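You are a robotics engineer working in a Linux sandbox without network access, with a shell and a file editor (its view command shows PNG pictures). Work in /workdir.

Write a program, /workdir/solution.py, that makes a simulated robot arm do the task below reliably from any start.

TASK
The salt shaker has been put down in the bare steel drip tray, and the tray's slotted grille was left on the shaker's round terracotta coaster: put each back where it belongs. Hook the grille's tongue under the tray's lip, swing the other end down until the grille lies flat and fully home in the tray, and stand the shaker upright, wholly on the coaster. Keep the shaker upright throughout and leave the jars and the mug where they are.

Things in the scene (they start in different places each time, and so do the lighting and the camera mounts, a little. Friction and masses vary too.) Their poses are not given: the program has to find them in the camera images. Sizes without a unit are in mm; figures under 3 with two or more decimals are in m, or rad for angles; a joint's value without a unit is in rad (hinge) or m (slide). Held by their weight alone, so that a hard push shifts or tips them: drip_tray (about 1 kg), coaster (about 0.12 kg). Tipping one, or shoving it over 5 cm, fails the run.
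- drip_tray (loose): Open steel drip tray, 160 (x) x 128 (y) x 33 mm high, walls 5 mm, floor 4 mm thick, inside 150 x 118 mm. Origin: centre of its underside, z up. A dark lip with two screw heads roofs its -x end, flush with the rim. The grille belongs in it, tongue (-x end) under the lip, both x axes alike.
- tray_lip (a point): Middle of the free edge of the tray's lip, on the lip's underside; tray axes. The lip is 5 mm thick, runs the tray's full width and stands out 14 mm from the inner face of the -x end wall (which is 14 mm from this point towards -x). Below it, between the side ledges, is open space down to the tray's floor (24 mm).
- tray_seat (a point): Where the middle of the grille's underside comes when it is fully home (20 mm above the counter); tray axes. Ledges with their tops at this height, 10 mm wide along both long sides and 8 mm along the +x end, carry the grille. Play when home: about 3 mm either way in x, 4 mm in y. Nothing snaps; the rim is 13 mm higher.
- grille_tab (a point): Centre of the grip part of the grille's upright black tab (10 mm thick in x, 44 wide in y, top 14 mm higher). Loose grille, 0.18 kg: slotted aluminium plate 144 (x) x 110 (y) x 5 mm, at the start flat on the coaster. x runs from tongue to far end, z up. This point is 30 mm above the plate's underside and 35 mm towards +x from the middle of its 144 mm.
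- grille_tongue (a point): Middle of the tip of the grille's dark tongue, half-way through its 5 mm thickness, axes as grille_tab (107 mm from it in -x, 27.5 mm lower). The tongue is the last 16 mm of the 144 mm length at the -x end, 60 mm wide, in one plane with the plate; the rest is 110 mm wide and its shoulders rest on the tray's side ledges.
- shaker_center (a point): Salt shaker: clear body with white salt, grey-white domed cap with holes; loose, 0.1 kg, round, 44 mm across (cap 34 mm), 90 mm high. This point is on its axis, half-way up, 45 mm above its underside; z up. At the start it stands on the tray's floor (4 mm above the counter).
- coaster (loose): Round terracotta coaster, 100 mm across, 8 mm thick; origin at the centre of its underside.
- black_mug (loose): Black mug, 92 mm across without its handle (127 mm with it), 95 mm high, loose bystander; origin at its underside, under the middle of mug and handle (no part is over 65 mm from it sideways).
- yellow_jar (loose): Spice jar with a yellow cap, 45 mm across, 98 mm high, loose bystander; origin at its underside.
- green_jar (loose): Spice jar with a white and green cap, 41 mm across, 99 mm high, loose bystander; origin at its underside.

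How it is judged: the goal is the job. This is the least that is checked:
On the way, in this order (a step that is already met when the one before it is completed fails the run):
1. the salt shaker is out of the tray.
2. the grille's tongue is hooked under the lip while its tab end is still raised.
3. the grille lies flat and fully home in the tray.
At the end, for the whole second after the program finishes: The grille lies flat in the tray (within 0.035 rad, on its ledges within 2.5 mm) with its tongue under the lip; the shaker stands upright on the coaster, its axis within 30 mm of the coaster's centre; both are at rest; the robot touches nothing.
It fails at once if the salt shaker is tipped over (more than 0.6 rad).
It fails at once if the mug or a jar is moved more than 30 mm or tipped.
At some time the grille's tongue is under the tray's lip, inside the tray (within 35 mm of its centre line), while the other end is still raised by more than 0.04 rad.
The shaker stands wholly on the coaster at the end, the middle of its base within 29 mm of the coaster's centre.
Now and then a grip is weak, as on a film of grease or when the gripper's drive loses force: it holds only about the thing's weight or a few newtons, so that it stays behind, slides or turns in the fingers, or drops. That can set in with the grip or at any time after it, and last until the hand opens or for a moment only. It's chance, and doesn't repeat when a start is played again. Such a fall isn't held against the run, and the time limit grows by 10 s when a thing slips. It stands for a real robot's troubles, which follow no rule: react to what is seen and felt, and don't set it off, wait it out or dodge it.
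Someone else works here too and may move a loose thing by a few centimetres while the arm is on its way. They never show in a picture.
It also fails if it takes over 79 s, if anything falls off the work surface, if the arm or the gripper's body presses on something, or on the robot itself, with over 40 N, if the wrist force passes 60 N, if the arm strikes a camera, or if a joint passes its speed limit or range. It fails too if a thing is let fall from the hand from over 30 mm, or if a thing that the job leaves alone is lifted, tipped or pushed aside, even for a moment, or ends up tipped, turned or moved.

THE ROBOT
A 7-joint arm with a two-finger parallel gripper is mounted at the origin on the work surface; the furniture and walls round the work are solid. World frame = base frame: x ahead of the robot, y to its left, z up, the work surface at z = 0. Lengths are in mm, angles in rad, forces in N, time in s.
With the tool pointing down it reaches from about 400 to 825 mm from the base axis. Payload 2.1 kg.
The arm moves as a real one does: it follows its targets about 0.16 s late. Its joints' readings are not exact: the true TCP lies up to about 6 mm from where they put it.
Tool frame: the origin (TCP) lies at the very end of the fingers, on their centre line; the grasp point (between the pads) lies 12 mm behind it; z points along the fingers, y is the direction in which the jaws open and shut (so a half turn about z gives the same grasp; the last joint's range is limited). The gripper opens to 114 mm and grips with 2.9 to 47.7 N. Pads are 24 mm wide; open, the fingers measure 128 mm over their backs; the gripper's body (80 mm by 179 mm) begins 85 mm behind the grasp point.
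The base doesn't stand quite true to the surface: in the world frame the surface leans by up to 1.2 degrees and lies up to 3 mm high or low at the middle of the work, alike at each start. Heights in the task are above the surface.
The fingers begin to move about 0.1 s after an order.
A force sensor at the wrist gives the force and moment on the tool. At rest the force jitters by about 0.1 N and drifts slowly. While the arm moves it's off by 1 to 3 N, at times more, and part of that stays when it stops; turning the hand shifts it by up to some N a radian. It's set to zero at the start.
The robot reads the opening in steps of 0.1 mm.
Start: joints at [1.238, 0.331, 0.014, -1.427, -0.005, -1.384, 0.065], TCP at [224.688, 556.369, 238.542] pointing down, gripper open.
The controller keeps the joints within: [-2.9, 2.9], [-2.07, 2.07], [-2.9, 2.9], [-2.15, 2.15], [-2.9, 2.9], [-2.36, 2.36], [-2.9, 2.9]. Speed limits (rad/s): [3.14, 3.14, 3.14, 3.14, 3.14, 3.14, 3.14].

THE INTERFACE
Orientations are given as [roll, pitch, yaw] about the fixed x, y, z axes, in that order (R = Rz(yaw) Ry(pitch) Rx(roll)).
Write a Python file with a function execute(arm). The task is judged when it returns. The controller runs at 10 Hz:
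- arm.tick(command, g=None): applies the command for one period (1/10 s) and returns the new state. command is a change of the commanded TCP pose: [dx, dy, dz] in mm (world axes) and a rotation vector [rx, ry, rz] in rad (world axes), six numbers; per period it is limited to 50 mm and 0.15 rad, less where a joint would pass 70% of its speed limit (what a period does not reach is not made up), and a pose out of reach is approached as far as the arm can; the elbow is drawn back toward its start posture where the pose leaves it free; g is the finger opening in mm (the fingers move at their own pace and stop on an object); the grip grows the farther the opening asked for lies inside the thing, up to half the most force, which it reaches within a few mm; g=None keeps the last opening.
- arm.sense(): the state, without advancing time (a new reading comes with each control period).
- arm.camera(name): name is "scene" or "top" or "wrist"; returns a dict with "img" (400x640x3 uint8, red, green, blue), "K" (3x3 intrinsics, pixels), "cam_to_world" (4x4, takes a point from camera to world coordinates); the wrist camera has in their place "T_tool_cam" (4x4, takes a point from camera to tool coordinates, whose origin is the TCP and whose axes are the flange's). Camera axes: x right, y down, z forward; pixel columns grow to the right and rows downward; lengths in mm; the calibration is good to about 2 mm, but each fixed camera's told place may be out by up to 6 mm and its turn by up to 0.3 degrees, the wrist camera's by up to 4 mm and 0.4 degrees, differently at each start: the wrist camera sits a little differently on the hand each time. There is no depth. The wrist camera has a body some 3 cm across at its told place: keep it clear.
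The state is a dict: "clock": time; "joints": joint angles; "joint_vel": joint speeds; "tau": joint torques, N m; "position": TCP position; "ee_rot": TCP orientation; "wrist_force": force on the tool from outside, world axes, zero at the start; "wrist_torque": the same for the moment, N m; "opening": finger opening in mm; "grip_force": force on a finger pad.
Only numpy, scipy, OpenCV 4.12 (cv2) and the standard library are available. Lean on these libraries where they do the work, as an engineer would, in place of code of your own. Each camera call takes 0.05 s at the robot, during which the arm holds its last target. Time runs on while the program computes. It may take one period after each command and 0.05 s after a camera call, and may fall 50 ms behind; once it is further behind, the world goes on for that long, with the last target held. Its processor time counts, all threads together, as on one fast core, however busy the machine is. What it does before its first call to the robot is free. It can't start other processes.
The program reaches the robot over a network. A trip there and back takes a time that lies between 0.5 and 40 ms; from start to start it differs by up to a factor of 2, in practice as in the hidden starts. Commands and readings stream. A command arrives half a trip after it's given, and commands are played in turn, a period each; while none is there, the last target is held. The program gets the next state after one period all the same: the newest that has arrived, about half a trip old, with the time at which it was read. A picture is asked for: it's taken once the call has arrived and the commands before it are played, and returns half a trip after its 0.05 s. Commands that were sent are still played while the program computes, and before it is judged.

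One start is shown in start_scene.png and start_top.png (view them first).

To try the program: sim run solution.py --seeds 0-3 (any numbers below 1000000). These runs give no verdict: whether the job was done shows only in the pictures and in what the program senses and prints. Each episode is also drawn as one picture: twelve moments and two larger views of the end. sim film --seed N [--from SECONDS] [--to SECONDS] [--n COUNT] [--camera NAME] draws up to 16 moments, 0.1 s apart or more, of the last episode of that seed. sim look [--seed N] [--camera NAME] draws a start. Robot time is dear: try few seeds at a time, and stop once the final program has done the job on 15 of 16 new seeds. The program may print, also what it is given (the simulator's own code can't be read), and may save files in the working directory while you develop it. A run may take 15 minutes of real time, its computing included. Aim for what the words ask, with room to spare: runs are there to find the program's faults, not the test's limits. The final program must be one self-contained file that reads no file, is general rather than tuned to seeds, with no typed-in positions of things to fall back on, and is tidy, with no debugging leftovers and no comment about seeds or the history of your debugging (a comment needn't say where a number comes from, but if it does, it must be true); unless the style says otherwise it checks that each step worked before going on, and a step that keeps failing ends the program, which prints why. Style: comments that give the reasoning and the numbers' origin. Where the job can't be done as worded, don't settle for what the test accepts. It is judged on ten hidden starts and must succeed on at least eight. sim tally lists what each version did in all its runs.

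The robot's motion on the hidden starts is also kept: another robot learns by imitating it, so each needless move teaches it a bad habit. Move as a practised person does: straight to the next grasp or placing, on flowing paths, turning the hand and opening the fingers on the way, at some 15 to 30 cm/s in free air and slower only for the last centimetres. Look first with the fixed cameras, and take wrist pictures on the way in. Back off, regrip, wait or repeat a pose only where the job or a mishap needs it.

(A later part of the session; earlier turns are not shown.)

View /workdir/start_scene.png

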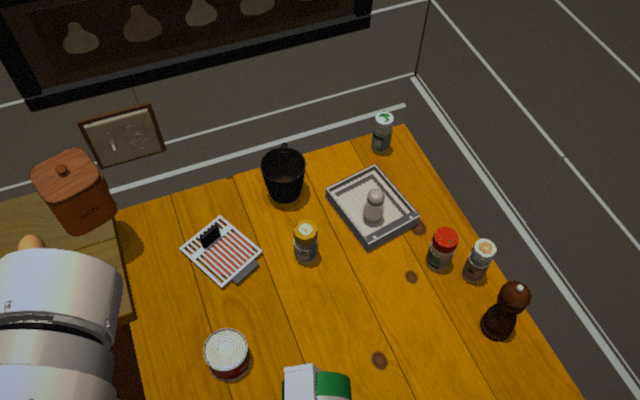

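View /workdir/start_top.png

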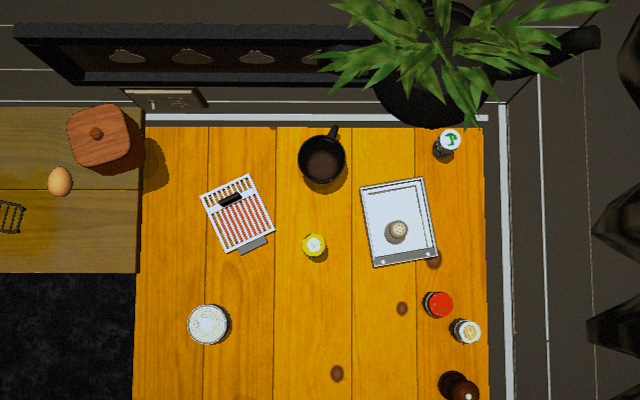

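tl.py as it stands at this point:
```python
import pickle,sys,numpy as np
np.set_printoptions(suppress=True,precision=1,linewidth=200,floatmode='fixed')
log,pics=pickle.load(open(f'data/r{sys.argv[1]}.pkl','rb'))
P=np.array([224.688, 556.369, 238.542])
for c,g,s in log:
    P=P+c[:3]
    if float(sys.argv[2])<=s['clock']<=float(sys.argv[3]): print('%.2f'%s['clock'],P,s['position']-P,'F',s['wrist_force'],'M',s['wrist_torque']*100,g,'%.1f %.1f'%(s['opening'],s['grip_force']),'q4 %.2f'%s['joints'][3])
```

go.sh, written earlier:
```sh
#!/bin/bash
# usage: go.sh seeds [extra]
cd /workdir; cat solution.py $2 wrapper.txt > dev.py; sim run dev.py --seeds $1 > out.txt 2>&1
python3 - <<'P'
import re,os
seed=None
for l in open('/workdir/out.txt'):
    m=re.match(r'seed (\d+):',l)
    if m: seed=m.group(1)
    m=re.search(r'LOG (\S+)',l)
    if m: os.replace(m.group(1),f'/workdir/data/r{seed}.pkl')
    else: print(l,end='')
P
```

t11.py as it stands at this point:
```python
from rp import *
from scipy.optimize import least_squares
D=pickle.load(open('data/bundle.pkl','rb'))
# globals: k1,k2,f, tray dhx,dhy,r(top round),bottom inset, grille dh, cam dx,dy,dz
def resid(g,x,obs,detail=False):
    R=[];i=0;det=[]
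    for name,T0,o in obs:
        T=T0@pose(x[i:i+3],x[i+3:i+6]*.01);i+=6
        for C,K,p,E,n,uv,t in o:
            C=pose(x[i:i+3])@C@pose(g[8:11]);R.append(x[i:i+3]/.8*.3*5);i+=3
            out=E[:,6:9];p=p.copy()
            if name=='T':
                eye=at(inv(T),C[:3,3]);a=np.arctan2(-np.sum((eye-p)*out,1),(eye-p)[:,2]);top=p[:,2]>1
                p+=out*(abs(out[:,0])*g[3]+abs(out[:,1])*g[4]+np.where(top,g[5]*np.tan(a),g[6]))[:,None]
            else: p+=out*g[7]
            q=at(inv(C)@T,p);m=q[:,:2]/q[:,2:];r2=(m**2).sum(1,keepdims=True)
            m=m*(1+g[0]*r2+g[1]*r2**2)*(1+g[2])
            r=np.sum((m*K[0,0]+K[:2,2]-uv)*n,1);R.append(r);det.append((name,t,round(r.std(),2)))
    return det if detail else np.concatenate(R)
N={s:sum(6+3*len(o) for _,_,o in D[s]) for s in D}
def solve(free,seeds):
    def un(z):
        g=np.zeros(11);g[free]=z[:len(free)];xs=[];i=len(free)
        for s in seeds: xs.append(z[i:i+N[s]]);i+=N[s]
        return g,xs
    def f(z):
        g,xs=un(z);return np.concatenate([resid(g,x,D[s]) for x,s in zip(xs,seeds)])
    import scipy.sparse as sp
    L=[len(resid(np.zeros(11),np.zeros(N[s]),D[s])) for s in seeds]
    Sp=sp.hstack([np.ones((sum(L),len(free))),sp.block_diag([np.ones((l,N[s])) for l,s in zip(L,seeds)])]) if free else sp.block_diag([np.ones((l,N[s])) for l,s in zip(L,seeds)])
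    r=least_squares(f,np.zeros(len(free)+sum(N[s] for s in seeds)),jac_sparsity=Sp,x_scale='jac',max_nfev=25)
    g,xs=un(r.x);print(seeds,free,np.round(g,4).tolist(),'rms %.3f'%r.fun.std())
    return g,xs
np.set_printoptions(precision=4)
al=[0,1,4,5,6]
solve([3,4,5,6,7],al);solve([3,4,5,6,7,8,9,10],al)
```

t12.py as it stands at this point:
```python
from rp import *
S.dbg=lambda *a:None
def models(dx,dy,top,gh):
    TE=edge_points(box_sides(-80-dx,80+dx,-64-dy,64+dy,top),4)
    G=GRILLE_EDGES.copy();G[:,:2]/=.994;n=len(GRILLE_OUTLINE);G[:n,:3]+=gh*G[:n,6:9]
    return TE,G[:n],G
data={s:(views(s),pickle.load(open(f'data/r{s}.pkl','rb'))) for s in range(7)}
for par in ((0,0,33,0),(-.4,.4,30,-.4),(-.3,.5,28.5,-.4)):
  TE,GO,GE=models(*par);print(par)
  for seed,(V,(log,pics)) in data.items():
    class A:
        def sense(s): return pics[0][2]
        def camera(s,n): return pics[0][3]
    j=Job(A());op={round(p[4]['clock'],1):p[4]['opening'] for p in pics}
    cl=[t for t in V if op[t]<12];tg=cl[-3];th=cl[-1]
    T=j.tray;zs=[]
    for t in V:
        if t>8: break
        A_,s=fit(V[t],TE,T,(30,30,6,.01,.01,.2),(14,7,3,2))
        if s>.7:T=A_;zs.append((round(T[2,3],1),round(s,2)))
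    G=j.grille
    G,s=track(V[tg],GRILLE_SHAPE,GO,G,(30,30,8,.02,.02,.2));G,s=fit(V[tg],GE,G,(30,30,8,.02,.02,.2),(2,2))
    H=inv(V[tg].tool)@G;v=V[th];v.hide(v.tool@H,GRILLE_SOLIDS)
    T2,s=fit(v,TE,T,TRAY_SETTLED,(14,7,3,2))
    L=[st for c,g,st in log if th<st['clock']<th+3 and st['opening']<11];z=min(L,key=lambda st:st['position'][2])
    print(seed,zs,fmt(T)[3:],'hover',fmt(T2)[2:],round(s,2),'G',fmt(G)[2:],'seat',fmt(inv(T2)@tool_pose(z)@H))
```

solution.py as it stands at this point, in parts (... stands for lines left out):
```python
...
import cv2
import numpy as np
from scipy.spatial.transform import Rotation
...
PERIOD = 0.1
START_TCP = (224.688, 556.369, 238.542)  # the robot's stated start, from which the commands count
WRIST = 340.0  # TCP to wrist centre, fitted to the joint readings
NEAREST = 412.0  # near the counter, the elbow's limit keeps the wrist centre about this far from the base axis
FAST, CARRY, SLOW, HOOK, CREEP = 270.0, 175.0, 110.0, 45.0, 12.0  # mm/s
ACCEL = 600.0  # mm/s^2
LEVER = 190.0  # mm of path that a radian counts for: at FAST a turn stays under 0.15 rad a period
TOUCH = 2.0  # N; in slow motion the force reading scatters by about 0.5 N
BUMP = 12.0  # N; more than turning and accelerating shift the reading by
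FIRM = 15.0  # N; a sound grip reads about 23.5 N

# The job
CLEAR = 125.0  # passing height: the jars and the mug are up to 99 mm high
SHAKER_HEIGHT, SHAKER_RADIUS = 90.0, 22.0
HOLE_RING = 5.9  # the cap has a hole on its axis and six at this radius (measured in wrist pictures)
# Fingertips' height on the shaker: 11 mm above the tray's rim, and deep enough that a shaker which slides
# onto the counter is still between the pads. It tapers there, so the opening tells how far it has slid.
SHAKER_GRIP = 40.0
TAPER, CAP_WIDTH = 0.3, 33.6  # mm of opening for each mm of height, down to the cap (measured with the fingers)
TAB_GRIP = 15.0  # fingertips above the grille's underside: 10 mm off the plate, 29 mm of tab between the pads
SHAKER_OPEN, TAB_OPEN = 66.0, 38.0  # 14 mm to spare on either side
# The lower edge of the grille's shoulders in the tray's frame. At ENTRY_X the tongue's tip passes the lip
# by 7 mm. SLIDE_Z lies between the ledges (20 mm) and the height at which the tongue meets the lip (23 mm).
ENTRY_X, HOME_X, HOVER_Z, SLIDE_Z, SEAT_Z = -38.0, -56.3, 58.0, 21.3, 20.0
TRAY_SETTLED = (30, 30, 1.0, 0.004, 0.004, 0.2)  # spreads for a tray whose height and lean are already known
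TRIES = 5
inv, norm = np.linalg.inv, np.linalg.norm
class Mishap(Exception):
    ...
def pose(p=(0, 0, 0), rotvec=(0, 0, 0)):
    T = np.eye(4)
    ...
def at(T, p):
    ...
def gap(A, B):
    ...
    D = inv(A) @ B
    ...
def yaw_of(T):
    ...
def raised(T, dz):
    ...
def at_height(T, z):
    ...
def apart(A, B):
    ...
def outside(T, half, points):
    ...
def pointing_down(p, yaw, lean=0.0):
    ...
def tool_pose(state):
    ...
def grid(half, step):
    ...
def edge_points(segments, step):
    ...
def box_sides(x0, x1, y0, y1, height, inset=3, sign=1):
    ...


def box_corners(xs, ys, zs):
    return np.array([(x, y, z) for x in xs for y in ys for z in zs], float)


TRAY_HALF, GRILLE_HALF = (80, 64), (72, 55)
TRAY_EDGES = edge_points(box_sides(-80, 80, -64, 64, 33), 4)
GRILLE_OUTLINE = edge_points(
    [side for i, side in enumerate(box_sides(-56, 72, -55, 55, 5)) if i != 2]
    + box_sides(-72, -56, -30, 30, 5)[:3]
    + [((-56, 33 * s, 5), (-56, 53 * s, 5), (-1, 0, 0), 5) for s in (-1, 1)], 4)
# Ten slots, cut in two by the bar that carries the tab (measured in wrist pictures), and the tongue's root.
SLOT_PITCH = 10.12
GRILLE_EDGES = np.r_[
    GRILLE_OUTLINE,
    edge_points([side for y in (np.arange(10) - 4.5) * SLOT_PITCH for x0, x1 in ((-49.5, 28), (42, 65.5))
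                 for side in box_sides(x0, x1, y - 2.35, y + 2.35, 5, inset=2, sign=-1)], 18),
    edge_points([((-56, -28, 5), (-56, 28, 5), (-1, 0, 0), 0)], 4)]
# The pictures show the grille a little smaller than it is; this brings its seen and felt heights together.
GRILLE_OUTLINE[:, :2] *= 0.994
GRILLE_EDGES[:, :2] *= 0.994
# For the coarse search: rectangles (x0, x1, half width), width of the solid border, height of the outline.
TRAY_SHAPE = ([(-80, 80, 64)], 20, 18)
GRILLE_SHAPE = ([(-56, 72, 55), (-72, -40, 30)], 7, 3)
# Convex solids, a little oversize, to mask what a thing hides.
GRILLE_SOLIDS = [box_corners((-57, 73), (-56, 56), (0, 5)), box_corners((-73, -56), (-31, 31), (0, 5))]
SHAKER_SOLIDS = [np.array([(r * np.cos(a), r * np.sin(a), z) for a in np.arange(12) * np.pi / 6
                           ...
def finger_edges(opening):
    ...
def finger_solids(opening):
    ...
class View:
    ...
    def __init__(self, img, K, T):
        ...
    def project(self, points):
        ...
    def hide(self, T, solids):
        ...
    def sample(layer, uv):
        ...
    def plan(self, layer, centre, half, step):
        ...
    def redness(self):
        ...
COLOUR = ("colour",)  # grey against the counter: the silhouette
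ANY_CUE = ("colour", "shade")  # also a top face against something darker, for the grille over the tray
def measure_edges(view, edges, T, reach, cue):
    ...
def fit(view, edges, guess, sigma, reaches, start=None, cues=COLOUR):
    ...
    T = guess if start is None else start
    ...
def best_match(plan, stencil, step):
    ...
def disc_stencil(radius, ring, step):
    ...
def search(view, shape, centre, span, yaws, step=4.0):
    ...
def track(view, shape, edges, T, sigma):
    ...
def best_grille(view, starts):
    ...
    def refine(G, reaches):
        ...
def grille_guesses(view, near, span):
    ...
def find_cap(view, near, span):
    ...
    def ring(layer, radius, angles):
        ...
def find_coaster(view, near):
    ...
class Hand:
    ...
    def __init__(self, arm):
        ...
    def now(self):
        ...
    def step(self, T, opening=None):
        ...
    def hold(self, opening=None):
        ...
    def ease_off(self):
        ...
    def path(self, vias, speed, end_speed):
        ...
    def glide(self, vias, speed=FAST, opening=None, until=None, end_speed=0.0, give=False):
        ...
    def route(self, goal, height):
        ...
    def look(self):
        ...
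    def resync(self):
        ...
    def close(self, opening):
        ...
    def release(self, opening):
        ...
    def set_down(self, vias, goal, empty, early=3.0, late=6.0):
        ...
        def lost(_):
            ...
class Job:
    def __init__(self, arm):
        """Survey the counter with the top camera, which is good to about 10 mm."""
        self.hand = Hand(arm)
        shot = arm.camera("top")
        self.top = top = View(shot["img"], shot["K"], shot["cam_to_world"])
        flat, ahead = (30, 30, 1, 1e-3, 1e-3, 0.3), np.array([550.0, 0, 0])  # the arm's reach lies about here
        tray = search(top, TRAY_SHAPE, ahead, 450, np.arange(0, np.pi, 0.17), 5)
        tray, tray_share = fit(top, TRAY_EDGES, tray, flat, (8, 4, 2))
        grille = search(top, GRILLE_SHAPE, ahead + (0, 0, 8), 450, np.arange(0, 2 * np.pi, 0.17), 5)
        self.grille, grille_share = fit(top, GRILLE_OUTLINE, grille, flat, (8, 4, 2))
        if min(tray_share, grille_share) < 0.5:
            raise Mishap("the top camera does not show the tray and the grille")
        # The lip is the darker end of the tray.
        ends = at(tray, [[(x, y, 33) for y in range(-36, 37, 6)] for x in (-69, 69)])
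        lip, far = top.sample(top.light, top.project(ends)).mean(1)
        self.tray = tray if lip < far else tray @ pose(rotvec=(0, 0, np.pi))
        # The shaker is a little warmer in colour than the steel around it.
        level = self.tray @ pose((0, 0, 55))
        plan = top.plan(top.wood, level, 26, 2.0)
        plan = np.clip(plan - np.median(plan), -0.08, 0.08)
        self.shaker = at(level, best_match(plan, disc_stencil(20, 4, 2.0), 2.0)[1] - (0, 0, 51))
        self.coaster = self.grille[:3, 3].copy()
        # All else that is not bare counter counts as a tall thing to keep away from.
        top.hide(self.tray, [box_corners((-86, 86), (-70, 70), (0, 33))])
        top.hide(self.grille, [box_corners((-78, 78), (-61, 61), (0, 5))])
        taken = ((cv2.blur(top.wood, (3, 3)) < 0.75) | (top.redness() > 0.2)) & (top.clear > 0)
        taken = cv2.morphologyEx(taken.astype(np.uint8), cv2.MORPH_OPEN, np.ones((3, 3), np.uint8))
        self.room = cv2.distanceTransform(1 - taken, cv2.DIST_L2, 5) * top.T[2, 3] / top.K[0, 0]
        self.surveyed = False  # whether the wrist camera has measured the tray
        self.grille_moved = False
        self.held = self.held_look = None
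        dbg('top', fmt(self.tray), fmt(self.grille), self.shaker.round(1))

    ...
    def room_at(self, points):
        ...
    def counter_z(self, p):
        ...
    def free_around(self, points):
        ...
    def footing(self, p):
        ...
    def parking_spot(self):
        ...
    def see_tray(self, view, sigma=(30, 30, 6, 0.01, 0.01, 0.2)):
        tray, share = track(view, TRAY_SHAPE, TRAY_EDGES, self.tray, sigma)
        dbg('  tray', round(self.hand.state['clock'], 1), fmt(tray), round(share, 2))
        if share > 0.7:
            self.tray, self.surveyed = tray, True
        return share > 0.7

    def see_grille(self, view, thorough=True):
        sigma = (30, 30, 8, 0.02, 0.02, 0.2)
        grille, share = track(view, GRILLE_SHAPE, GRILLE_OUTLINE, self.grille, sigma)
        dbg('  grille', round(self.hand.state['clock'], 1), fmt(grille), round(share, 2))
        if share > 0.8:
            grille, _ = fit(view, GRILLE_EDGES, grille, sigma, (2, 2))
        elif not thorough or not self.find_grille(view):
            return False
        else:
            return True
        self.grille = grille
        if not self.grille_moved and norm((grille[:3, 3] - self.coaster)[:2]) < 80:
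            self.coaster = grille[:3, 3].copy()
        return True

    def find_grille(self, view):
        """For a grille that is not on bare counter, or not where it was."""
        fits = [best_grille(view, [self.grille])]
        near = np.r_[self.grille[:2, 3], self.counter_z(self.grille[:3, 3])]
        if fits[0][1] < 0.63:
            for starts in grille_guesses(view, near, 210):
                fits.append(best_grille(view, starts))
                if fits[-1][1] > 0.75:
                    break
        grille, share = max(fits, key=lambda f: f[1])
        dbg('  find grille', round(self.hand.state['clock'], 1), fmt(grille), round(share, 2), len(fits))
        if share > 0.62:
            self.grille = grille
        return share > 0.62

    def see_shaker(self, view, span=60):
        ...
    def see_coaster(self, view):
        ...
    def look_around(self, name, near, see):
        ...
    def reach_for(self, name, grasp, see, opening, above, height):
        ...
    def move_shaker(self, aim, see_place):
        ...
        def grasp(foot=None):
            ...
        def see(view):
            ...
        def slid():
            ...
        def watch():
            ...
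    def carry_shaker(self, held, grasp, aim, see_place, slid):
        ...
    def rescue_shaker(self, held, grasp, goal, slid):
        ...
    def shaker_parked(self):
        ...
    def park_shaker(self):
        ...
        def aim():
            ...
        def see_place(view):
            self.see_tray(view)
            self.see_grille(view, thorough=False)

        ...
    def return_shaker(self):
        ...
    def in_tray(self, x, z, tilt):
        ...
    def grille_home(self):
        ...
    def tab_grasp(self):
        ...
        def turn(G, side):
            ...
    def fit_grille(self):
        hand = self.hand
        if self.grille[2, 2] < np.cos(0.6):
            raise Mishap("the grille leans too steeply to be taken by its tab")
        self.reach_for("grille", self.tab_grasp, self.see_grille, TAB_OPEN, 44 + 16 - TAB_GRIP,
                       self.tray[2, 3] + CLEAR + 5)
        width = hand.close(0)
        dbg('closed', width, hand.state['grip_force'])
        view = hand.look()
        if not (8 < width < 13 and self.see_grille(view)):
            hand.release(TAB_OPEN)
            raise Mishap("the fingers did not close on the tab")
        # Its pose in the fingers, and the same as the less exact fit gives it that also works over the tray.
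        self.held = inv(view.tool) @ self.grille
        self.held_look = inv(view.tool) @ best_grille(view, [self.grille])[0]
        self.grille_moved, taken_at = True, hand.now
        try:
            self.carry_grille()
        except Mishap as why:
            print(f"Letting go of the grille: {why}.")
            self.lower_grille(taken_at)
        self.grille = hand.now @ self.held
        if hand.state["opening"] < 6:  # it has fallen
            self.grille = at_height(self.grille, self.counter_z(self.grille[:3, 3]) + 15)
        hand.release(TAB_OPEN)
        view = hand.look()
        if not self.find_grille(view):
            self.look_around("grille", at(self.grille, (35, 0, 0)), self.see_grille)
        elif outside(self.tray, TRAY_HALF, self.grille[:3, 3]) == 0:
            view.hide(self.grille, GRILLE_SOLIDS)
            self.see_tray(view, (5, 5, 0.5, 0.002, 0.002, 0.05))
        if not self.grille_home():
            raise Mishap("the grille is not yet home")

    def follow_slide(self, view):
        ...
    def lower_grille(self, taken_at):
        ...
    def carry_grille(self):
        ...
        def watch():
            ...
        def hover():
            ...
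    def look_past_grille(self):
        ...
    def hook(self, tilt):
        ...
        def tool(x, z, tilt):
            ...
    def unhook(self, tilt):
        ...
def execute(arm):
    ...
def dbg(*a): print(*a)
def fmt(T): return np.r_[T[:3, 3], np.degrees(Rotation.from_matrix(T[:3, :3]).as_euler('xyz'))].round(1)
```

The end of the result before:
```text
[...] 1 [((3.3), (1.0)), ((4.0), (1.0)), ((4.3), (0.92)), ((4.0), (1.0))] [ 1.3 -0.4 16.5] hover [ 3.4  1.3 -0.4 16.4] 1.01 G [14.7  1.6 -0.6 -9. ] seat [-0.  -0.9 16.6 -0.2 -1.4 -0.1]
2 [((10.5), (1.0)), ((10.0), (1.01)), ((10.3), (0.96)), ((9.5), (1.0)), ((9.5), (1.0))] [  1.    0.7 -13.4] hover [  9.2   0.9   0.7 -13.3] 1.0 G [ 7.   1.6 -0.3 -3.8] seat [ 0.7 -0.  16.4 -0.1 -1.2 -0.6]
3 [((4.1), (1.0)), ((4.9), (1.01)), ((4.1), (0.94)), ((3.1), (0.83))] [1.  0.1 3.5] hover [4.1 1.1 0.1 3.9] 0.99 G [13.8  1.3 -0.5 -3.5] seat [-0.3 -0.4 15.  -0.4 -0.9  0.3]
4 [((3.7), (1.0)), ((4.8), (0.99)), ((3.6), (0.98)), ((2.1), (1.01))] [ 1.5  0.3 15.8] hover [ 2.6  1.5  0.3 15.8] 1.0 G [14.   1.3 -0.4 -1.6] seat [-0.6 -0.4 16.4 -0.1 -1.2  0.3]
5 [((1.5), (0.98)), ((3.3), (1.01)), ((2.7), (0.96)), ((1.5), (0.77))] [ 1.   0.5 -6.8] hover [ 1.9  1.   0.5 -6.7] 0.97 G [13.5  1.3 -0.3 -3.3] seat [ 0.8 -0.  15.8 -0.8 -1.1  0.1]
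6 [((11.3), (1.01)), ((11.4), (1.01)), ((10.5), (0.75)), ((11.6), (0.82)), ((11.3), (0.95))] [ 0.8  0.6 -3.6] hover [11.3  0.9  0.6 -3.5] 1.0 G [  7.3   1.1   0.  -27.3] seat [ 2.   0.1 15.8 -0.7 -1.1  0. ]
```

```bash
cd /workdir; python3 - <<'E'
s=open('t11.py').read()
s=s.replace("p+=out*(abs(out[:,0])*g[3]+abs(out[:,1])*g[4]+np.where(top,g[5]*np.tan(a),g[6]))[:,None]",
"lip=out[:,0]<-.5;p+=out*(np.where(lip,g[1],np.where(out[:,0]>.5,g[3],g[4]))+np.where(top,np.where(lip,g[2],g[5])*np.tan(a),g[6]))[:,None]")
s=s.replace("m=m*(1+g[0]*r2+g[1]*r2**2)*(1+g[2])","pass")
s=s.replace("T=T0@pose(x[i:i+3],x[i+3:i+6]*.01);i+=6","T=T0@pose(x[i:i+3],x[i+3:i+6]*.01);i+=6;R.append((T[:2,2]-[-.003,-.021])*3000)")
s=s[:s.index('solve([3,4,5,6,7],al)')]+"""
for fr in ([1,2,3,4,5,6,7],[1,2,4,5,6,7]):
  g,xs=solve(fr,al)
  for s,x in zip(al,xs):
    i=0
    for name,T0,o in D[s]:
        print(s,name,fmt(T0@pose(x[i:i+3],x[i+3:i+6]*.01)));i+=6+3*len(o)
"""
open('t13.py','w').write(s)
E
python3 t13.py
```

```text
[0, 1, 4, 5, 6] [1, 2, 3, 4, 5, 6, 7] [0.0, -70.8546, -0.0585, 70.2754, 0.0386, 0.2873, -0.8101, -0.2516, 0.0, 0.0, 0.0] rms 0.349
0 T [383.4  51.4   6.7   1.2   0.2 -15.9]
0 G [ 433.3 -262.8    6.5    1.1   -0.6   21.4]
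1 T [ 333.9 -306.9   -0.9    1.1   -0.5   16.3]
1 G [439.   55.8  15.6   1.2   0.   -9. ]
4 T [ 342.6 -296.5   -0.7    1.1   -0.5   15.7]
4 G [462.8  45.   14.9   1.2  -0.1  -1.6]
5 T [ 318.6 -280.8   -0.4    1.2   -0.    -6.8]
5 G [464.1  49.8  14.8   1.2  -0.1  -3.3]
6 T [378.4  38.9   8.3   1.2  -0.1  -3.5]
6 G [ 428.7 -286.8    8.     1.1    0.4  -27.3]
[0, 1, 4, 5, 6] [1, 2, 4, 5, 6, 7] [0.0, -0.2815, -1.8413, 0.0, 0.5863, -2.5988, -0.8243, -0.2516, 0.0, 0.0, 0.0] rms 0.356
0 T [451.1  31.9   7.9   1.2   0.2 -15.9]
0 G [ 433.3 -262.8    6.5    1.1   -0.6   21.4]
1 T [ 401.6 -286.9    1.5    1.1   -0.5   16.3]
1 G [439.   55.8  15.6   1.2   0.   -9. ]
4 T [ 410.5 -277.4    1.4    1.1   -0.5   15.7]
4 G [462.8  45.   14.9   1.2  -0.1  -1.6]
5 T [ 388.5 -289.2    0.8    1.2   -0.    -6.8]
5 G [464.1  49.8  14.8   1.2  -0.1  -3.3]
6 T [448.5  34.4   9.4   1.2  -0.1  -3.5]
6 G [ 428.7 -286.8    8.     1.1    0.4  -27.3]
```

```bash
cd /workdir; python3 - <<'E'
s=open('solution.py').read()
def rep(a,b):
    global s
    assert s.count(a)==1,(a,s.count(a))
    s=s.replace(a,b)
rep("TRAY_EDGES = edge_points(box_sides(-80, 80, -64, 64, 33), 4)","""# The rim is rounded; this box gives its silhouette (fitted to wrist pictures from several sides).
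TRAY_EDGES = edge_points(box_sides(-79.7, 80, -64.5, 64.5, 30.7), 4)""")
rep("GRILLE_OUTLINE[:, :2] *= 0.994\nGRILLE_EDGES[:, :2] *= 0.994","GRILLE_OUTLINE[:, :2] *= 0.989\nGRILLE_EDGES[:, :2] *= 0.989")
rep("SHAKER_GRIP = 40.0","SHAKER_GRIP = 38.0");rep("11 mm above the tray's rim","9 mm above the tray's rim")
rep('''        if share > 0.7:
            self.tray, self.surveyed = tray, True
''','''        if share > 0.7:
            self.tray, self.surveyed = tray, True
            if not self.coaster_levelled:  # for now the tray's lean tells the counter's height there
                self.coaster = at(tray, np.r_[at(inv(tray), self.coaster)[:2], 8])
                self.grille = at_height(self.grille, self.coaster[2])
''')
i=s.index("    def see_grille(");j=s.index("    def find_grille(")
s=s[:i]+'''    def see_grille(self, view):
        sigma = (30, 30, 8, 0.02, 0.02, 0.2)
        grille, share = track(view, GRILLE_SHAPE, GRILLE_OUTLINE, self.grille, sigma)
        dbg('  grille', round(self.hand.state['clock'], 1), fmt(grille), round(share, 2))
        if share < 0.8:
            return self.find_grille(view)
        self.grille, _ = fit(view, GRILLE_EDGES, grille, sigma, (2, 2))
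        if not self.grille_moved and norm((grille[:3, 3] - self.coaster)[:2]) < 80:
            self.coaster, self.coaster_levelled = self.grille[:3, 3].copy(), True
        return True

    def glimpse_grille(self, view):
        """From the side and partly out of the picture: good for where it lies, not for its height."""
        grille, share = track(view, GRILLE_SHAPE, GRILLE_OUTLINE, self.grille, (30, 30, 0.3, 0.002, 0.002, 0.2))
        dbg('  glimpse', round(self.hand.state['clock'], 1), fmt(grille), round(share, 2))
        if share > 0.6:
            self.grille = at_height(grille, self.grille[2, 3])

'''+s[j:]
rep("self.see_grille(view, thorough=False)","self.glimpse_grille(view)")
rep("        self.grille_moved = False\n","        self.coaster_levelled = False  # whether it has measured the coaster's height, by the grille on it\n        self.grille_moved = False\n")
rep('''        # Its pose in the fingers, and the same''','''        # The pads set the grille's tilt more exactly than the picture shows it.
        tilt = np.arcsin(self.grille[:3, 0] @ view.tool[:3, 2]) + np.arcsin(self.grille[:3, 2] @ view.tool[:3, 1]) * 0
        square = self.grille @ pose(rotvec=(0, -tilt, 0))
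        self.grille, _ = fit(view, GRILLE_EDGES, square, (5, 5, 5, 0.02, 0.001, 0.02), (2, 2))
        dbg('  held', fmt(inv(view.tool) @ self.grille), round(tilt, 3))
        # Its pose in the fingers, and the same''')
s=s.replace(" + np.arcsin(self.grille[:3, 2] @ view.tool[:3, 1]) * 0","")
open('solution.py','w').write(s)
s=open('t12.py').read()
s=s.replace("for par in ((0,0,33,0),(-.4,.4,30,-.4),(-.3,.5,28.5,-.4)):\n  TE,GO,GE=models(*par);print(par)","for par in (0,):\n  TE,GO,GE=TRAY_EDGES,GRILLE_OUTLINE,GRILLE_EDGES")
s=s.replace("    H=inv(V[tg]","""    tilt=np.arcsin(G[:3,0]@V[tg].tool[:3,2]);G,_=fit(V[tg],GE,G@pose(rotvec=(0,-tilt,0)),(5,5,5,.02,.001,.02),(2,2));print(round(tilt,3),fmt(inv(V[tg].tool)@G),end=' ')
    H=inv(V[tg]""")
open('t12.py','w').write(s)
E
python3 t12.py | sed 's/np.float64//g'
```

```text
-0.002 [  1.7  34.1  11.  179.9   0.  -90.1] 0 [((6.6), (1.0)), ((7.0), (1.0)), ((7.2), (0.99)), ((6.6), (1.0)), ((7.3), (0.97))] [  1.3   0.9 -15.8] hover [  7.1   1.2   0.9 -15.8] 1.0 G [ 7.4  1.5 -1.  21.5] seat [ 1.6 -0.9 18.6 -0.6 -0.3 -0. ]
-0.004 [  0.5  34.3  11.8 180.   -0.  -90. ] 1 [((0.7), (0.98)), ((1.8), (1.0)), ((2.0), (0.92)), ((0.5), (1.0))] [ 1.3 -0.5 16.5] hover [ 0.6  1.3 -0.5 16.4] 1.0 G [14.8  1.4  0.2 -8.9] seat [ 0.6 -1.3 19.5 -0.4 -0.5  0. ]
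0.003 [  0.8  34.5  13.  180.   -0.  -89.8] 2 [((7.6), (1.0)), ((7.6), (1.01)), ((7.9), (0.95)), ((6.6), (1.0)), ((6.7), (1.0))] [  0.9   0.6 -13.4] hover [  6.5   0.9   0.6 -13.4] 1.0 G [ 7.4  1.6  0.2 -3.7] seat [ 1.2 -0.5 19.5 -0.1 -0.7 -0.5]
-0.001 [  0.1  34.1  14.9 179.9   0.  -89.9] 3 [((1.5), (1.0)), ((2.5), (1.0)), ((1.8), (0.93)), ((0.3), (0.83))] [ 0.9 -0.2  3.7] hover [ 1.2  1.  -0.1  3.9] 0.93 G [14.3  1.2 -0.  -3.5] seat [ 0.5 -0.9 18.4 -0.4 -0.2  0.3]
0.007 [   0.2   34.5   13.5 -179.    -0.   -90. ] 4 [((1.2), (1.0)), ((2.3), (0.99)), ((1.3), (0.98)), ((-0.7), (1.03))] [ 1.5  0.  15.8] hover [-0.2  1.5  0.  15.7] 1.0 G [15.   1.4 -0.5 -1.6] seat [ 0.  -0.9 20.3 -0.1 -1.   0.3]
0.008 [ -0.1  34.6  14.8 180.   -0.  -89.9] 5 [((-1.2), (0.98)), ((0.9), (1.01)), ((0.5), (0.98)), ((-1.1), (0.77))] [ 0.9  0.4 -6.8] hover [-0.6  0.9  0.4 -6.6] 1.0 G [14.2  1.3 -0.1 -3.2] seat [ 1.2 -0.4 19.  -0.6 -0.8  0.1]
0.001 [   0.6   34.3   15.2 -179.9   -0.   -90.1] 6 [((8.4), (1.01)), ((8.9), (1.01)), ((8.2), (0.75)), ((9.3), (0.82)), ((8.4), (0.95))] [ 0.7  0.6 -3.6] hover [ 8.7  0.8  0.6 -3.5] 1.0 G [  7.9   1.2   0.3 -27.3] seat [ 2.5 -0.3 19.  -0.5 -0.8  0. ]
```

```bash
cd /workdir; cat > brief.sh <<'E'
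#!/bin/bash
./go.sh "$@" > full.txt; grep -vE "^ +(tray|cap|coaster|grille|arrival|top|mount|closed|slide|held|glimpse|printed)|drawn" full.txt | cut -c1-170 | sed 's/  peaks (forces smoothed over 0.04 s; joint_speed as a share of its limit)://'
E
chmod +x brief.sh; ./brief.sh 7-14
```

```text
seed 7: ran (26.72 s, 0.05 s of it while the program computed)
 {'wrist_N': 11.15, 'joint_speed': 0.48}
    set down 8.6 2.6
    set down 17.7 1.1
      find grille 18.1 [ 403.  -268.6   18.7    1.6    1.    -8.1] 0.78 1
    home [ 1.7   1.86 -2.1   0.01  0.    0.01]
    set down 24.1 1.3
    off centre 0.922100173765811
    Done: the grille is home and the shaker stands on its coaster.
seed 8: ran (26.08 s, 0.12 s of it while the program computed)
 {'wrist_N': 11.43, 'joint_speed': 0.47}
    set down 7.4 -1.5
    set down 16.9 -1.7
      find grille 17.3 [436.5  33.3  24.5   1.8   0.5  -3.9] 0.7 1
    home [-0.18 -0.18 -3.07  0.02  0.    0.  ]
    set down 23.5 0.7
    off centre 2.083653562777191
    Done: the grille is home and the shaker stands on its coaster.
seed 9: ran (26.75 s, 0.06 s of it while the program computed)
 {'wrist_N': 11.08, 'joint_speed': 0.49}
    set down 8.8 -0.9
    set down 17.9 -0.0
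      find grille 18.3 [ 420.9 -267.2   18.4    1.2    0.3   10.5] 0.75 1
    home [-0.4   1.52 -3.2   0.01  0.01  0.  ]
    set down 24.1 0.3
    off centre 2.2007259900231713
    Done: the grille is home and the shaker stands on its coaster.
seed 10: ran (25.19 s, 0.05 s of it while the program computed)
 {'wrist_N': 10.87, 'joint_speed': 0.46}
    set down 7.4 1.6
    set down 16.3 3.9
      find grille 16.7 [461.6  30.4  23.2   1.2   0.6 -11.3] 0.77 1
    home [-0.41  0.07 -2.64  0.   -0.   -0.  ]
    set down 22.6 1.5
    off centre 3.260456793704445
    Done: the grille is home and the shaker stands on its coaster.
seed 11: ran (27.88 s, 0.14 s of it while the program computed)
 {'wrist_N': 10.12, 'joint_speed': 0.48}
    set down 7.8 -1.0
    Letting go of the grille: the grip is weak.
    set down 12.4 0.9
      find grille 12.8 [ 395.  -270.2    7.4    1.4   -0.1   10.2] 0.98 1
    home [  45.4  -306.64  -15.33    0.01    0.      0.45]
    Fitting the grille: the grille is not yet home.
    set down 18.6 -0.4
      find grille 19.0 [436.   39.3  25.    1.1   1.3 -15.3] 0.74 1
    home [-0.8   0.57 -3.31  0.    0.02  0.  ]
    set down 25.3 0.4
    off centre 4.920846346661047
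    Done: the grille is home and the shaker stands on its coaster.
seed 12: ran (25.32 s, 0.1 s of it while the program computed)
 {'wrist_N': 11.19, 'joint_speed': 0.45}
    set down 7.6 -2.7
    set down 16.4 -1.2
      find grille 16.8 [455.9  29.4  26.4   2.3  -0.2   9.8] 0.72 1
    home [-0.27 -0.04 -2.69  0.02 -0.01  0.  ]
    set down 22.7 0.9
    off centre 2.601558178039928
    Done: the grille is home and the shaker stands on its coaster.
seed 13: ran (27.44 s, 0.15 s of it while the program computed)
 {'wrist_N': 12.79, 'joint_speed': 0.48}
    set down 8.6 1.1
    set down 18.0 -0.6
      find grille 18.4 [ 389.6 -265.8   18.4    1.3    0.8   -7.4] 0.7 1
    home [-0.26  1.61 -2.83  0.01  0.    0.  ]
    set down 24.8 0.1
    off centre 2.676858023053749
    Done: the grille is home and the shaker stands on its coaster.
seed 14: ran (26.37 s)
 {'wrist_N': 9.69, 'joint_speed': 0.46}
    set down 8.6 -0.1
    set down 17.7 -1.0
      find grille 18.0 [ 417.9 -280.6   17.9    1.5    0.1   13.5] 0.74 1
    home [ 0.32  1.77 -3.55  0.01  0.01  0.01]
    set down 23.8 1.2
    off centre 3.8234188274968175
    Done: the grille is home and the shaker stands on its coaster.
8 run
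```

```bash
cd /workdir; python3 tl.py 10 14 16.8; grep -E "^seed|top|tray|  grille|cap|coaster|glimpse|mount" full.txt | cut -c1-110
```

```text
14.08 [507.8  20.1  81.3] [-0.5  0.8 12.1] F [ 1.6 -0.4 -2.0] M [-1.2 18.7 -4.6] None 9.9 23.8 q4 -2.03
14.18 [508.1  19.9  74.4] [-0.5  0.4 12.4] F [ 1.8 -0.5 -2.2] M [-0.8 18.5 -5.3] None 9.9 23.8 q4 -2.03
14.28 [508.0  20.0  68.3] [-0.1 -0.1 11.6] F [ 1.8  0.0 -1.7] M [-0.3 21.6 -4.6] None 9.9 23.8 q4 -2.04
14.38 [508.0  20.1  64.0] [-0.0 -0.2  9.3] F [ 1.5 -0.1 -2.0] M [-0.8 18.9 -4.2] None 9.9 23.9 q4 -2.05
14.48 [507.4  20.3  59.8] [ 0.5 -0.3  8.0] F [ 2.0 -0.5 -2.1] M [ 0.9 19.1 -4.6] None 9.9 23.9 q4 -2.05
14.58 [503.8  21.1  58.1] [ 3.9 -0.9  5.2] F [ 2.2 -0.3 -2.0] M [ 0.1 16.2 -5.1] None 9.9 23.9 q4 -2.06
14.68 [499.6  21.9  58.0] [ 6.1 -1.3  2.1] F [ 2.1  0.2 -1.5] M [-0.4 19.0 -5.0] None 9.9 23.9 q4 -2.06
14.78 [495.3  22.8  57.9] [ 8.7 -1.8  0.9] F [ 2.9 -0.0  3.3] M [-24.0  21.1  -0.2] None 9.9 23.9 q4 -2.07
14.88 [491.3  23.6  58.1] [ 8.5 -2.0  0.4] F [ 2.9 -0.6  4.5] M [-24.8  30.4  -1.9] None 9.9 24.0 q4 -2.08
14.98 [490.5  23.8  57.0] [ 5.2 -1.5  1.4] F [ 2.4 -0.6  4.1] M [-27.6  33.2  -1.6] None 9.9 24.0 q4 -2.08
15.08 [491.0  23.7  55.8] [ 0.8 -0.8  1.9] F [ 2.9 -0.8  4.8] M [-23.5  30.5  -2.2] None 9.9 24.0 q4 -2.09
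15.18 [491.4  23.6  54.6] [-2.4  0.1  1.7] F [ 2.1 -0.7  3.6] M [-30.2  38.9  -3.6] None 9.9 24.0 q4 -2.08
15.28 [491.9  23.6  53.3] [-2.4 -0.0  1.9] F [ 2.1 -0.5  2.2] M [-27.1  31.1   1.3] None 9.9 23.9 q4 -2.06
15.38 [492.3  23.5  51.9] [-2.3 -0.1  1.9] F [ 1.8 -1.0  1.2] M [-29.2  28.5   0.4] None 9.9 23.9 q4 -2.04
15.48 [492.8  23.5  50.3] [-2.3  0.0  1.8] F [ 1.8 -0.6  0.4] M [-19.2  29.2  -1.1] None 9.9 23.9 q4 -2.03
15.58 [493.3  23.4  48.6] [-2.1  0.3  1.9] F [ 1.7 -0.6 -0.4] M [-9.8 23.8 -3.9] None 9.9 23.9 q4 -2.01
15.68 [493.7  23.4  46.8] [-1.6  0.5  2.2] F [ 1.2 -0.3 -1.1] M [-6.0 13.0 -4.7] None 9.9 23.8 q4 -1.99
15.78 [494.2  23.3  45.0] [-1.3  0.4  2.4] F [ 1.8 -0.6 -2.0] M [-2.3  4.4 -3.5] None 9.9 23.9 q4 -1.97
15.88 [494.5  23.3  43.8] [-0.9  0.3  2.1] F [ 1.8 -0.6 -2.2] M [-4.1  1.0 -3.3] None 9.9 23.9 q4 -1.96
15.98 [494.5  23.3  42.6] [-0.2  0.1  1.9] F [ 1.4 -0.4 -1.6] M [-3.3  1.2 -3.4] None 9.9 23.9 q4 -1.94
16.08 [494.5  23.3  41.5] [ 1.0 -0.0  2.0] F [ 2.0 -0.4 -0.6] M [-6.6  7.5 -4.2] None 9.9 23.9 q4 -1.94
16.18 [494.5  23.3  40.4] [1.0 0.0 2.6] F [ 1.9 -0.3  1.7] M [-16.3   7.4  -3.3] None 9.9 23.9 q4 -1.93
16.28 [495.5  23.3  44.2] [-0.0  0.1 -1.3] F [ 1.6 -0.1  4.4] M [-29.5  11.1  -3.8] None 9.9 23.8 q4 -1.93
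16.38 [495.5  23.3  44.2] [-0.0  0.0 -1.2] F [ 1.7 -0.9  0.9] M [-31.4   0.9  -3.8] 38.0 9.9 23.9 q4 -1.93
16.48 [495.5  23.3  44.2] [-0.3  0.6 -1.1] F [ 1.7  0.3 -0.0] M [ 0.6  6.0 -5.0] 38.0 15.4 0.0 q4 -1.93
16.58 [495.5  23.3  44.2] [-0.3 -0.0 -0.7] F [ 1.7 -0.4 -0.1] M [-3.8  4.0 -3.8] 38.0 27.8 0.0 q4 -1.93
16.76 [495.5  23.3  47.2] [-0.2 -0.2 -3.3] F [ 1.7 -0.2  0.1] M [-3.6  4.0 -4.1] 66.0 37.7 0.0 q4 -1.93
seed 7: ran (26.72 s, 0.05 s of it while the program computed)
    top [ 403.1 -275.2    1.1    0.     0.    -9.2] [455.4  44.5   8.8   0.   -0.  -13.8] [ 397.5 -272.3    5.
    mount [ 0.1 -0.4 -2.4  0.  -0.  -0. ] 0.8050847457627118
      tray 3.9 [ 399.  -271.6    0.8    0.3    0.7   -8.7] 1.0
      cap 3.9 [ 395.92 -268.26   94.91] 0.2
      tray 4.7 [ 399.9 -269.3    1.9    0.6    0.7   -8.5] 1.0
      cap 4.7 [ 396.79 -268.02   95.95] 0.21
      tray 5.5 [ 400.8 -269.5    1.1    0.8    0.6   -8.5] 0.93
      cap 5.5 [ 398.17 -268.16   95.16] 0.23
      tray 7.4 [ 399.7 -271.    -0.7    0.9    0.9   -8.6] 0.96
      glimpse 7.4 [449.4  48.   12.2   0.    0.  -13.4] 0.64
      cap 9.0 [454.73 -97.55  95.29] 0.2
      grille 11.3 [449.9  46.2  14.6   1.1   0.2 -13.1] 1.0
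      grille 12.1 [450.5  46.1  14.8   1.3   0.1 -13.2] 1.0
      grille 12.6 [450.5  46.1  14.7   1.4   0.1 -13.1] 0.99
      tray 15.4 [ 400.3 -269.2   -0.1    1.     0.9   -8.3] 1.0
      tray 18.1 [ 400.8 -269.9    0.8    1.     0.9   -8.4] 1.0
      coaster [450.46  48.16  14.49] 0.74
      cap 20.4 [452.73 -98.05  95.29] 0.21
      coaster [450.46  48.16  14.49] 0.54
      cap 21.3 [454.73 -98.05  95.29] 0.21
      coaster [450.46  50.16  14.49] 0.82
      cap 24.5 [453.1   51.49 106.17] 0.21
      coaster [452.46  52.16  14.49] 0.52
    Done: the grille is home and the shaker stands on its coaster.
seed 8: ran (26.08 s, 0.12 s of it while the program computed)
    top [440.   29.6   0.7  -0.    0.   -4.5] [ 414.3 -279.9    8.7   -0.    -0.   -22. ] [430.6  12.3   4.7]
    mount [-0.7 -0.8 -2.5 -0.1  0.   0. ] 0.7457627118644068
      tray 2.7 [435.1  31.    6.3   0.3   0.8  -4.3] 1.0
      cap 2.7 [429.35  27.57 100.34] 0.21
      tray 3.5 [435.6  33.2   7.1   0.5   0.7  -4.1] 0.98
      cap 3.5 [430.35  28.76 101.18] 0.2
      tray 4.3 [436.2  33.7   7.1   0.8   0.5  -4. ] 0.99
      cap 4.3 [431.41  29.31 101.1 ] 0.22
      tray 5.9 [435.9  33.    7.8   0.8   0.4  -4.2] 1.0
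      glimpse 5.9 [ 416.5 -271.2   11.3    0.    -0.   -20.7] 1.0
      cap 7.8 [ 459.08 -108.83   94.18] 0.21
      grille 10.3 [ 415.  -272.8    8.1    0.9    0.   -21.4] 1.01
      grille 11.1 [ 415.7 -273.2    7.4    1.2    0.4  -21.3] 0.98
      grille 11.7 [ 415.2 -272.9    7.9    1.5   -0.1  -21.3] 0.96
      tray 14.4 [436.1  32.4   7.7   0.8   0.4  -4. ] 1.0
      tray 17.3 [436.6  33.8   7.5   0.9   0.4  -4. ] 1.0
      coaster [ 409.18 -272.91    7.85] 0.74
      cap 19.5 [ 458.08 -109.33   94.18] 0.2
      coaster [ 411.18 -272.91    7.85] 0.39
      cap 20.5 [ 458.58 -109.33   94.18] 0.21
      coaster [ 409.18 -274.91    7.85] 0.64
      cap 23.9 [ 411.21 -276.43   98.45] 0.19
      coaster [ 409.18 -276.91    7.85] 0.46
    Done: the grille is home and the shaker stands on its coaster.
seed 9: ran (26.75 s, 0.06 s of it while the program computed)
    top [ 428.  -271.4    1.1    0.     0.     9.3] [468.3  30.6   8.7   0.   -0.  -28.4] [ 438.6 -261.6    5.
    mount [ 0.4  2.2 -2.3  0.   0.1  0. ] 0.6752136752136753
      tray 3.8 [ 419.5 -271.5    0.5   -0.2   -0.6   10.2] 1.0
      cap 3.8 [ 431.38 -262.     94.56] 0.13
      tray 4.6 [ 421.8 -268.1    0.5    0.4   -0.4   10.3] 1.0
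      cap 4.6 [ 433.16 -260.1    94.63] 0.23
      tray 5.6 [ 421.4 -268.1    1.     1.1   -0.6   10.3] 0.94
      cap 5.6 [ 433.77 -260.64   95.23] 0.21
      tray 7.2 [ 421.1 -268.6    0.5    0.9   -0.5   10.5] 0.99
      glimpse 7.2 [457.   31.8  13.8   0.1   0.  -27.5] 0.71
      cap 9.1 [ 466.15 -116.06   94.11] 0.22
      grille 11.5 [456.1  30.3  13.7   0.2   0.3 -27.6] 1.01
      grille 12.3 [457.   30.7  14.4   0.5   0.5 -27.5] 0.98
      grille 12.9 [456.8  30.8  14.5   0.5   0.3 -27.6] 0.97
      tray 15.5 [ 421.5 -267.9    0.4    0.9   -0.5   10.4] 1.01
      tray 18.3 [ 421.7 -268.3    1.6    0.9   -0.4   10.3] 1.0
      coaster [458.8   30.88  14.61] 0.86
      cap 20.3 [ 465.15 -116.56   94.11] 0.24
      coaster [460.8   30.88  14.61] 0.7
      cap 21.3 [ 466.15 -116.06   94.11] 0.22
      coaster [458.8   32.88  14.61] 0.77
      cap 24.5 [459.93  31.   105.23] 0.23
      coaster [458.8   32.88  14.61] 0.53
    Done: the grille is home and the shaker stands on its coaster.
seed 10: ran (25.19 s, 0.05 s of it while the program computed)
    top [465.7  30.    0.9  -0.    0.  -12.2] [ 417.7 -296.     8.7   -0.    -0.     4.2] [469.7  29.1   4.9]
    mount [-1.5 -1.7 -0.8  0.1  0.1  0. ] 0.864406779661017
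      tray 2.5 [459.7  29.9   6.2   0.8   0.8 -11.2] 1.0
      cap 2.5 [467.66  35.54 100.16] 0.23
      tray 3.4 [460.5  30.9   7.2   1.    0.8 -11.3] 1.0
      cap 3.4 [468.94  35.06 101.19] 0.2
      tray 4.2 [461.   30.9   6.3   1.    0.8 -11.3] 0.83
      cap 4.2 [469.95  35.04 100.31] 0.23
      tray 6.2 [459.6  31.3   4.7   1.1   0.6 -11.3] 0.88
      glimpse 6.2 [ 419.3 -294.     6.3   -0.    -0.     5.1] 0.96
      cap 7.8 [ 464.15 -163.55   92.07] 0.21
      grille 9.8 [ 419.3 -294.     6.8    1.    -0.4    5.2] 1.0
      grille 10.6 [ 419.5 -294.3    5.5    1.4   -0.1    5.2] 1.0
      grille 11.1 [ 419.9 -294.4    6.     1.3   -0.7    5.3] 0.97
      tray 13.9 [461.2  29.7   4.7   1.    0.6 -11.2] 0.96
      tray 16.7 [461.9  30.5   5.8   1.    0.7 -11.2] 1.0
      coaster [ 411.9  -296.35    5.57] 0.91
      cap 18.9 [ 463.15 -163.55   92.07] 0.22
      coaster [ 413.9  -296.35    5.57] 0.72
      cap 19.9 [ 464.15 -163.55   92.07] 0.21
      coaster [ 411.9  -298.35    5.57] 0.74
      cap 23.0 [ 415.15 -298.64   97.02] 0.2
      coaster [ 411.9  -298.35    5.57] 0.5
    Done: the grille is home and the shaker stands on its coaster.
seed 11: ran (27.88 s, 0.14 s of it while the program computed)
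    top [432.7  34.9   1.   -0.   -0.  -16.2] [ 386.6 -276.3    8.7   -0.    -0.     9.4] [418.6  22.3   5. ]
    mount [-2.5  1.9 -0.2 -0.   0.   0. ] 0.7542372881355932
      tray 2.6 [435.2  35.3  11.    0.1  -0.1 -15.5] 0.98
      cap 2.6 [490.29   1.52 104.99] 0.1
      tray 3.5 [435.2  38.    7.6   0.6   0.3 -15.4] 1.0
      cap 3.5 [430.3   31.18 101.49] 0.23
      tray 4.7 [435.8  38.7   7.5   0.7   0.5 -15.5] 0.98
      cap 4.7 [431.45  32.39 101.38] 0.21
      tray 6.2 [434.6  37.2   7.7   0.9   0.4 -15.8] 0.98
      glimpse 6.2 [ 394.5 -269.6   10.6   -0.    -0.    10.1] 1.0
      cap 8.2 [ 441.67 -114.41   94.18] 0.22
      grille 10.3 [ 394.4 -269.9    8.2    0.6   -0.7    9.9] 1.0
      grille 11.1 [ 395.1 -270.1    7.7    1.4   -0.2   10. ] 0.98
      grille 11.7 [ 394.6 -270.2    7.9    1.6   -0.4   10. ] 1.0
      grille 13.2 [ 395.2 -270.4    7.7    1.4   -0.    10.1] 1.0
      grille 13.8 [ 395.7 -270.1    8.1    1.6   -0.3   10. ] 1.0
      tray 16.4 [435.3  38.1   7.4   0.9   0.3 -15.4] 0.99
      tray 19.0 [436.6  38.8   8.3   0.9   0.4 -15.5] 0.91
      coaster [ 392.51 -266.22    8.32] 0.94
      cap 21.3 [ 440.17 -114.91   94.18] 0.22
      coaster [ 394.51 -264.22    8.32] 0.6
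      cap 22.3 [ 441.67 -114.91   94.18] 0.22
      coaster [ 394.51 -268.22    8.32] 0.79
      cap 25.6 [ 397.31 -269.31   98.69] 0.2
      coaster [ 392.51 -268.22    8.32] 0.5
    Done: the grille is home and the shaker stands on its coaster.
seed 12: ran (25.32 s, 0.1 s of it while the program computed)
    top [460.4  31.4   0.7  -0.    0.    8.9] [ 384.5 -270.2    8.7   -0.    -0.    15.8] [470.3  33.    4.7]
    mount [ 1.2  0.  -2.3  0.1  0.1 -0. ] 0.7627118644067796
      tray 2.6 [454.9  29.    8.8   0.6   1.1   9.6] 1.0
      cap 2.6 [473.82  40.15 102.56] 0.21
      tray 3.3 [454.8  29.9   9.1   0.8   0.2   9.8] 0.98
      cap 3.3 [475.16  39.62 103.12] 0.21
      tray 4.2 [455.   30.2   8.8   0.8   0.1   9.6] 1.02
      cap 4.2 [476.4   39.76 102.87] 0.22
      tray 5.9 [455.9  30.2   9.7   0.8   0.1   9.6] 1.0
      glimpse 5.9 [ 386.7 -267.1   14.     0.    -0.    16.5] 0.94
      cap 7.9 [ 448.54 -119.04   95.48] 0.21
      grille 9.9 [ 385.5 -270.1   10.1    1.    -0.9   16.6] 1.01
      grille 10.7 [ 385.6 -270.5    9.     1.4   -0.8   16.6] 1.0
      grille 11.3 [ 385.5 -270.5    9.2    1.5   -1.1   16.4] 1.0
      tray 13.9 [455.5  28.9   9.5   0.9   0.1   9.7] 0.99
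      tray 16.8 [456.1  29.7   9.1   0.9   0.1   9.7] 0.99
      coaster [ 387.48 -266.58    9.26] 0.92
      cap 18.9 [ 447.54 -119.04   95.48] 0.22
      coaster [ 389.48 -264.58    9.26] 0.51
      cap 19.8 [ 448.54 -119.54   95.48] 0.21
      coaster [ 387.48 -266.58    9.26] 0.74
      cap 23.1 [ 389.99 -267.27  100.02] 0.21
      coaster [ 387.48 -266.58    9.26] 0.5
    Done: the grille is home and the shaker stands on its coaster.
seed 13: ran (27.44 s, 0.15 s of it while the program computed)
    top [ 393.6 -270.7    1.1   -0.     0.    -8.3] [474.2  44.8   8.7   0.   -0.  -24.1] [ 392.2 -266.5    5.
    mount [ 0.2  2.6 -3.2 -0.   0.1  0. ] 0.7350427350427351
      tray 3.8 [ 389.2 -268.2    0.8    0.3    1.    -7.7] 0.98
      cap 3.8 [ 391.29 -263.48   94.85] 0.22
      tray 4.7 [ 389.4 -267.3    2.2    0.6    0.8   -7.5] 1.0
      cap 4.7 [ 392.03 -264.58   96.2 ] 0.21
      tray 5.6 [ 390.  -267.1    1.3    0.8    0.5   -7.5] 0.92
      cap 5.6 [ 393.09 -264.92   95.36] 0.23
      tray 7.3 [ 388.4 -268.4   -0.1    0.9    0.4   -7.6] 1.0
      glimpse 7.3 [465.8  45.5  13.    0.    0.  -23.7] 0.75
      cap 8.9 [ 451.69 -136.52   93.31] 0.22
      grille 11.3 [464.8  44.3  15.7   0.4   0.4 -23.1] 1.0
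      grille 12.1 [465.5  44.7  14.8   0.8   0.6 -23.2] 1.01
      grille 12.7 [465.5  44.7  14.8   0.9   0.4 -23.2] 0.99
      tray 15.5 [ 388.7 -266.7    0.8    1.     0.5   -7.4] 1.0
      tray 18.4 [ 389.5 -267.1    1.2    1.     0.5   -7.5] 0.99
      coaster [457.47  46.76  14.55] 0.89
      cap 20.6 [ 450.19 -137.52   93.31] 0.23
      coaster [457.47  44.76  14.55] 0.73
      cap 21.5 [ 451.69 -136.52   93.31] 0.23
      coaster [459.47  48.76  14.55] 0.81
      cap 25.2 [461.44  48.94 104.95] 0.22
      coaster [459.47  50.76  14.55] 0.49
    Done: the grille is home and the shaker stands on its coaster.
seed 14: ran (26.37 s)
    top [ 416.3 -282.2    1.1    0.     0.    12.6] [459.8  41.9   8.7   0.   -0.    8.6] [ 422.6 -282.8    5.
    mount [-1.4  1.4 -1.7  0.1  0.1 -0. ] 0.7796610169491526
      tray 3.9 [ 415.9 -283.8    1.1   -0.1   -0.7   13. ] 1.0
      cap 3.9 [ 425.17 -287.91   95.13] 0.22
      tray 4.6 [ 418.1 -282.     1.7    0.5   -0.4   13. ] 1.0
      cap 4.6 [ 426.91 -287.66   95.66] 0.19
      tray 5.5 [ 418.5 -282.4    1.5    1.2   -0.4   13.1] 0.91
      cap 5.5 [ 427.8  -288.63   95.36] 0.22
      tray 7.3 [ 417.  -283.     0.3    1.1   -0.6   13.2] 1.0
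      glimpse 7.3 [458.2  38.   15.4   0.   -0.    9. ] 0.72
      cap 9.0 [ 455.91 -140.5    94.34] 0.21
      grille 11.0 [459.1  37.1  15.9   0.3  -0.2   9.2] 1.0
      grille 11.8 [459.1  37.6  14.7   1.   -0.1   9.2] 1.0
      grille 12.4 [459.4  37.6  14.6   1.   -0.2   9.1] 1.0
      tray 15.2 [ 418.4 -281.4    0.6    1.1   -0.6   13.4] 0.99
      tray 18.0 [ 418.  -282.1    1.4    1.1   -0.5   13.1] 0.92
      coaster [457.3   33.65  14.27] 0.86
      cap 19.9 [ 454.41 -140.5    94.34] 0.24
      coaster [457.3   33.65  14.27] 0.75
      cap 20.9 [ 455.91 -140.5    94.34] 0.22
      coaster [457.3   33.65  14.27] 0.74
      cap 24.1 [458.82  32.15 105.74] 0.21
      coaster [457.3   35.65  14.27] 0.52
    Done: the grille is home and the shaker stands on its coaster.
seed 7 drawn, picture: /workdir/pics/film_35_7.png
seed 8 drawn, picture: /workdir/pics/film_35_8.png
seed 9 drawn, picture: /workdir/pics/film_35_9.png
seed 10 drawn, picture: /workdir/pics/film_35_10.png
seed 11 drawn, picture: /workdir/pics/film_35_11.png
seed 12 drawn, picture: /workdir/pics/film_35_12.png
seed 13 drawn, picture: /workdir/pics/film_35_13.png
seed 14 drawn, picture: /workdir/pics/film_35_14.png
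```

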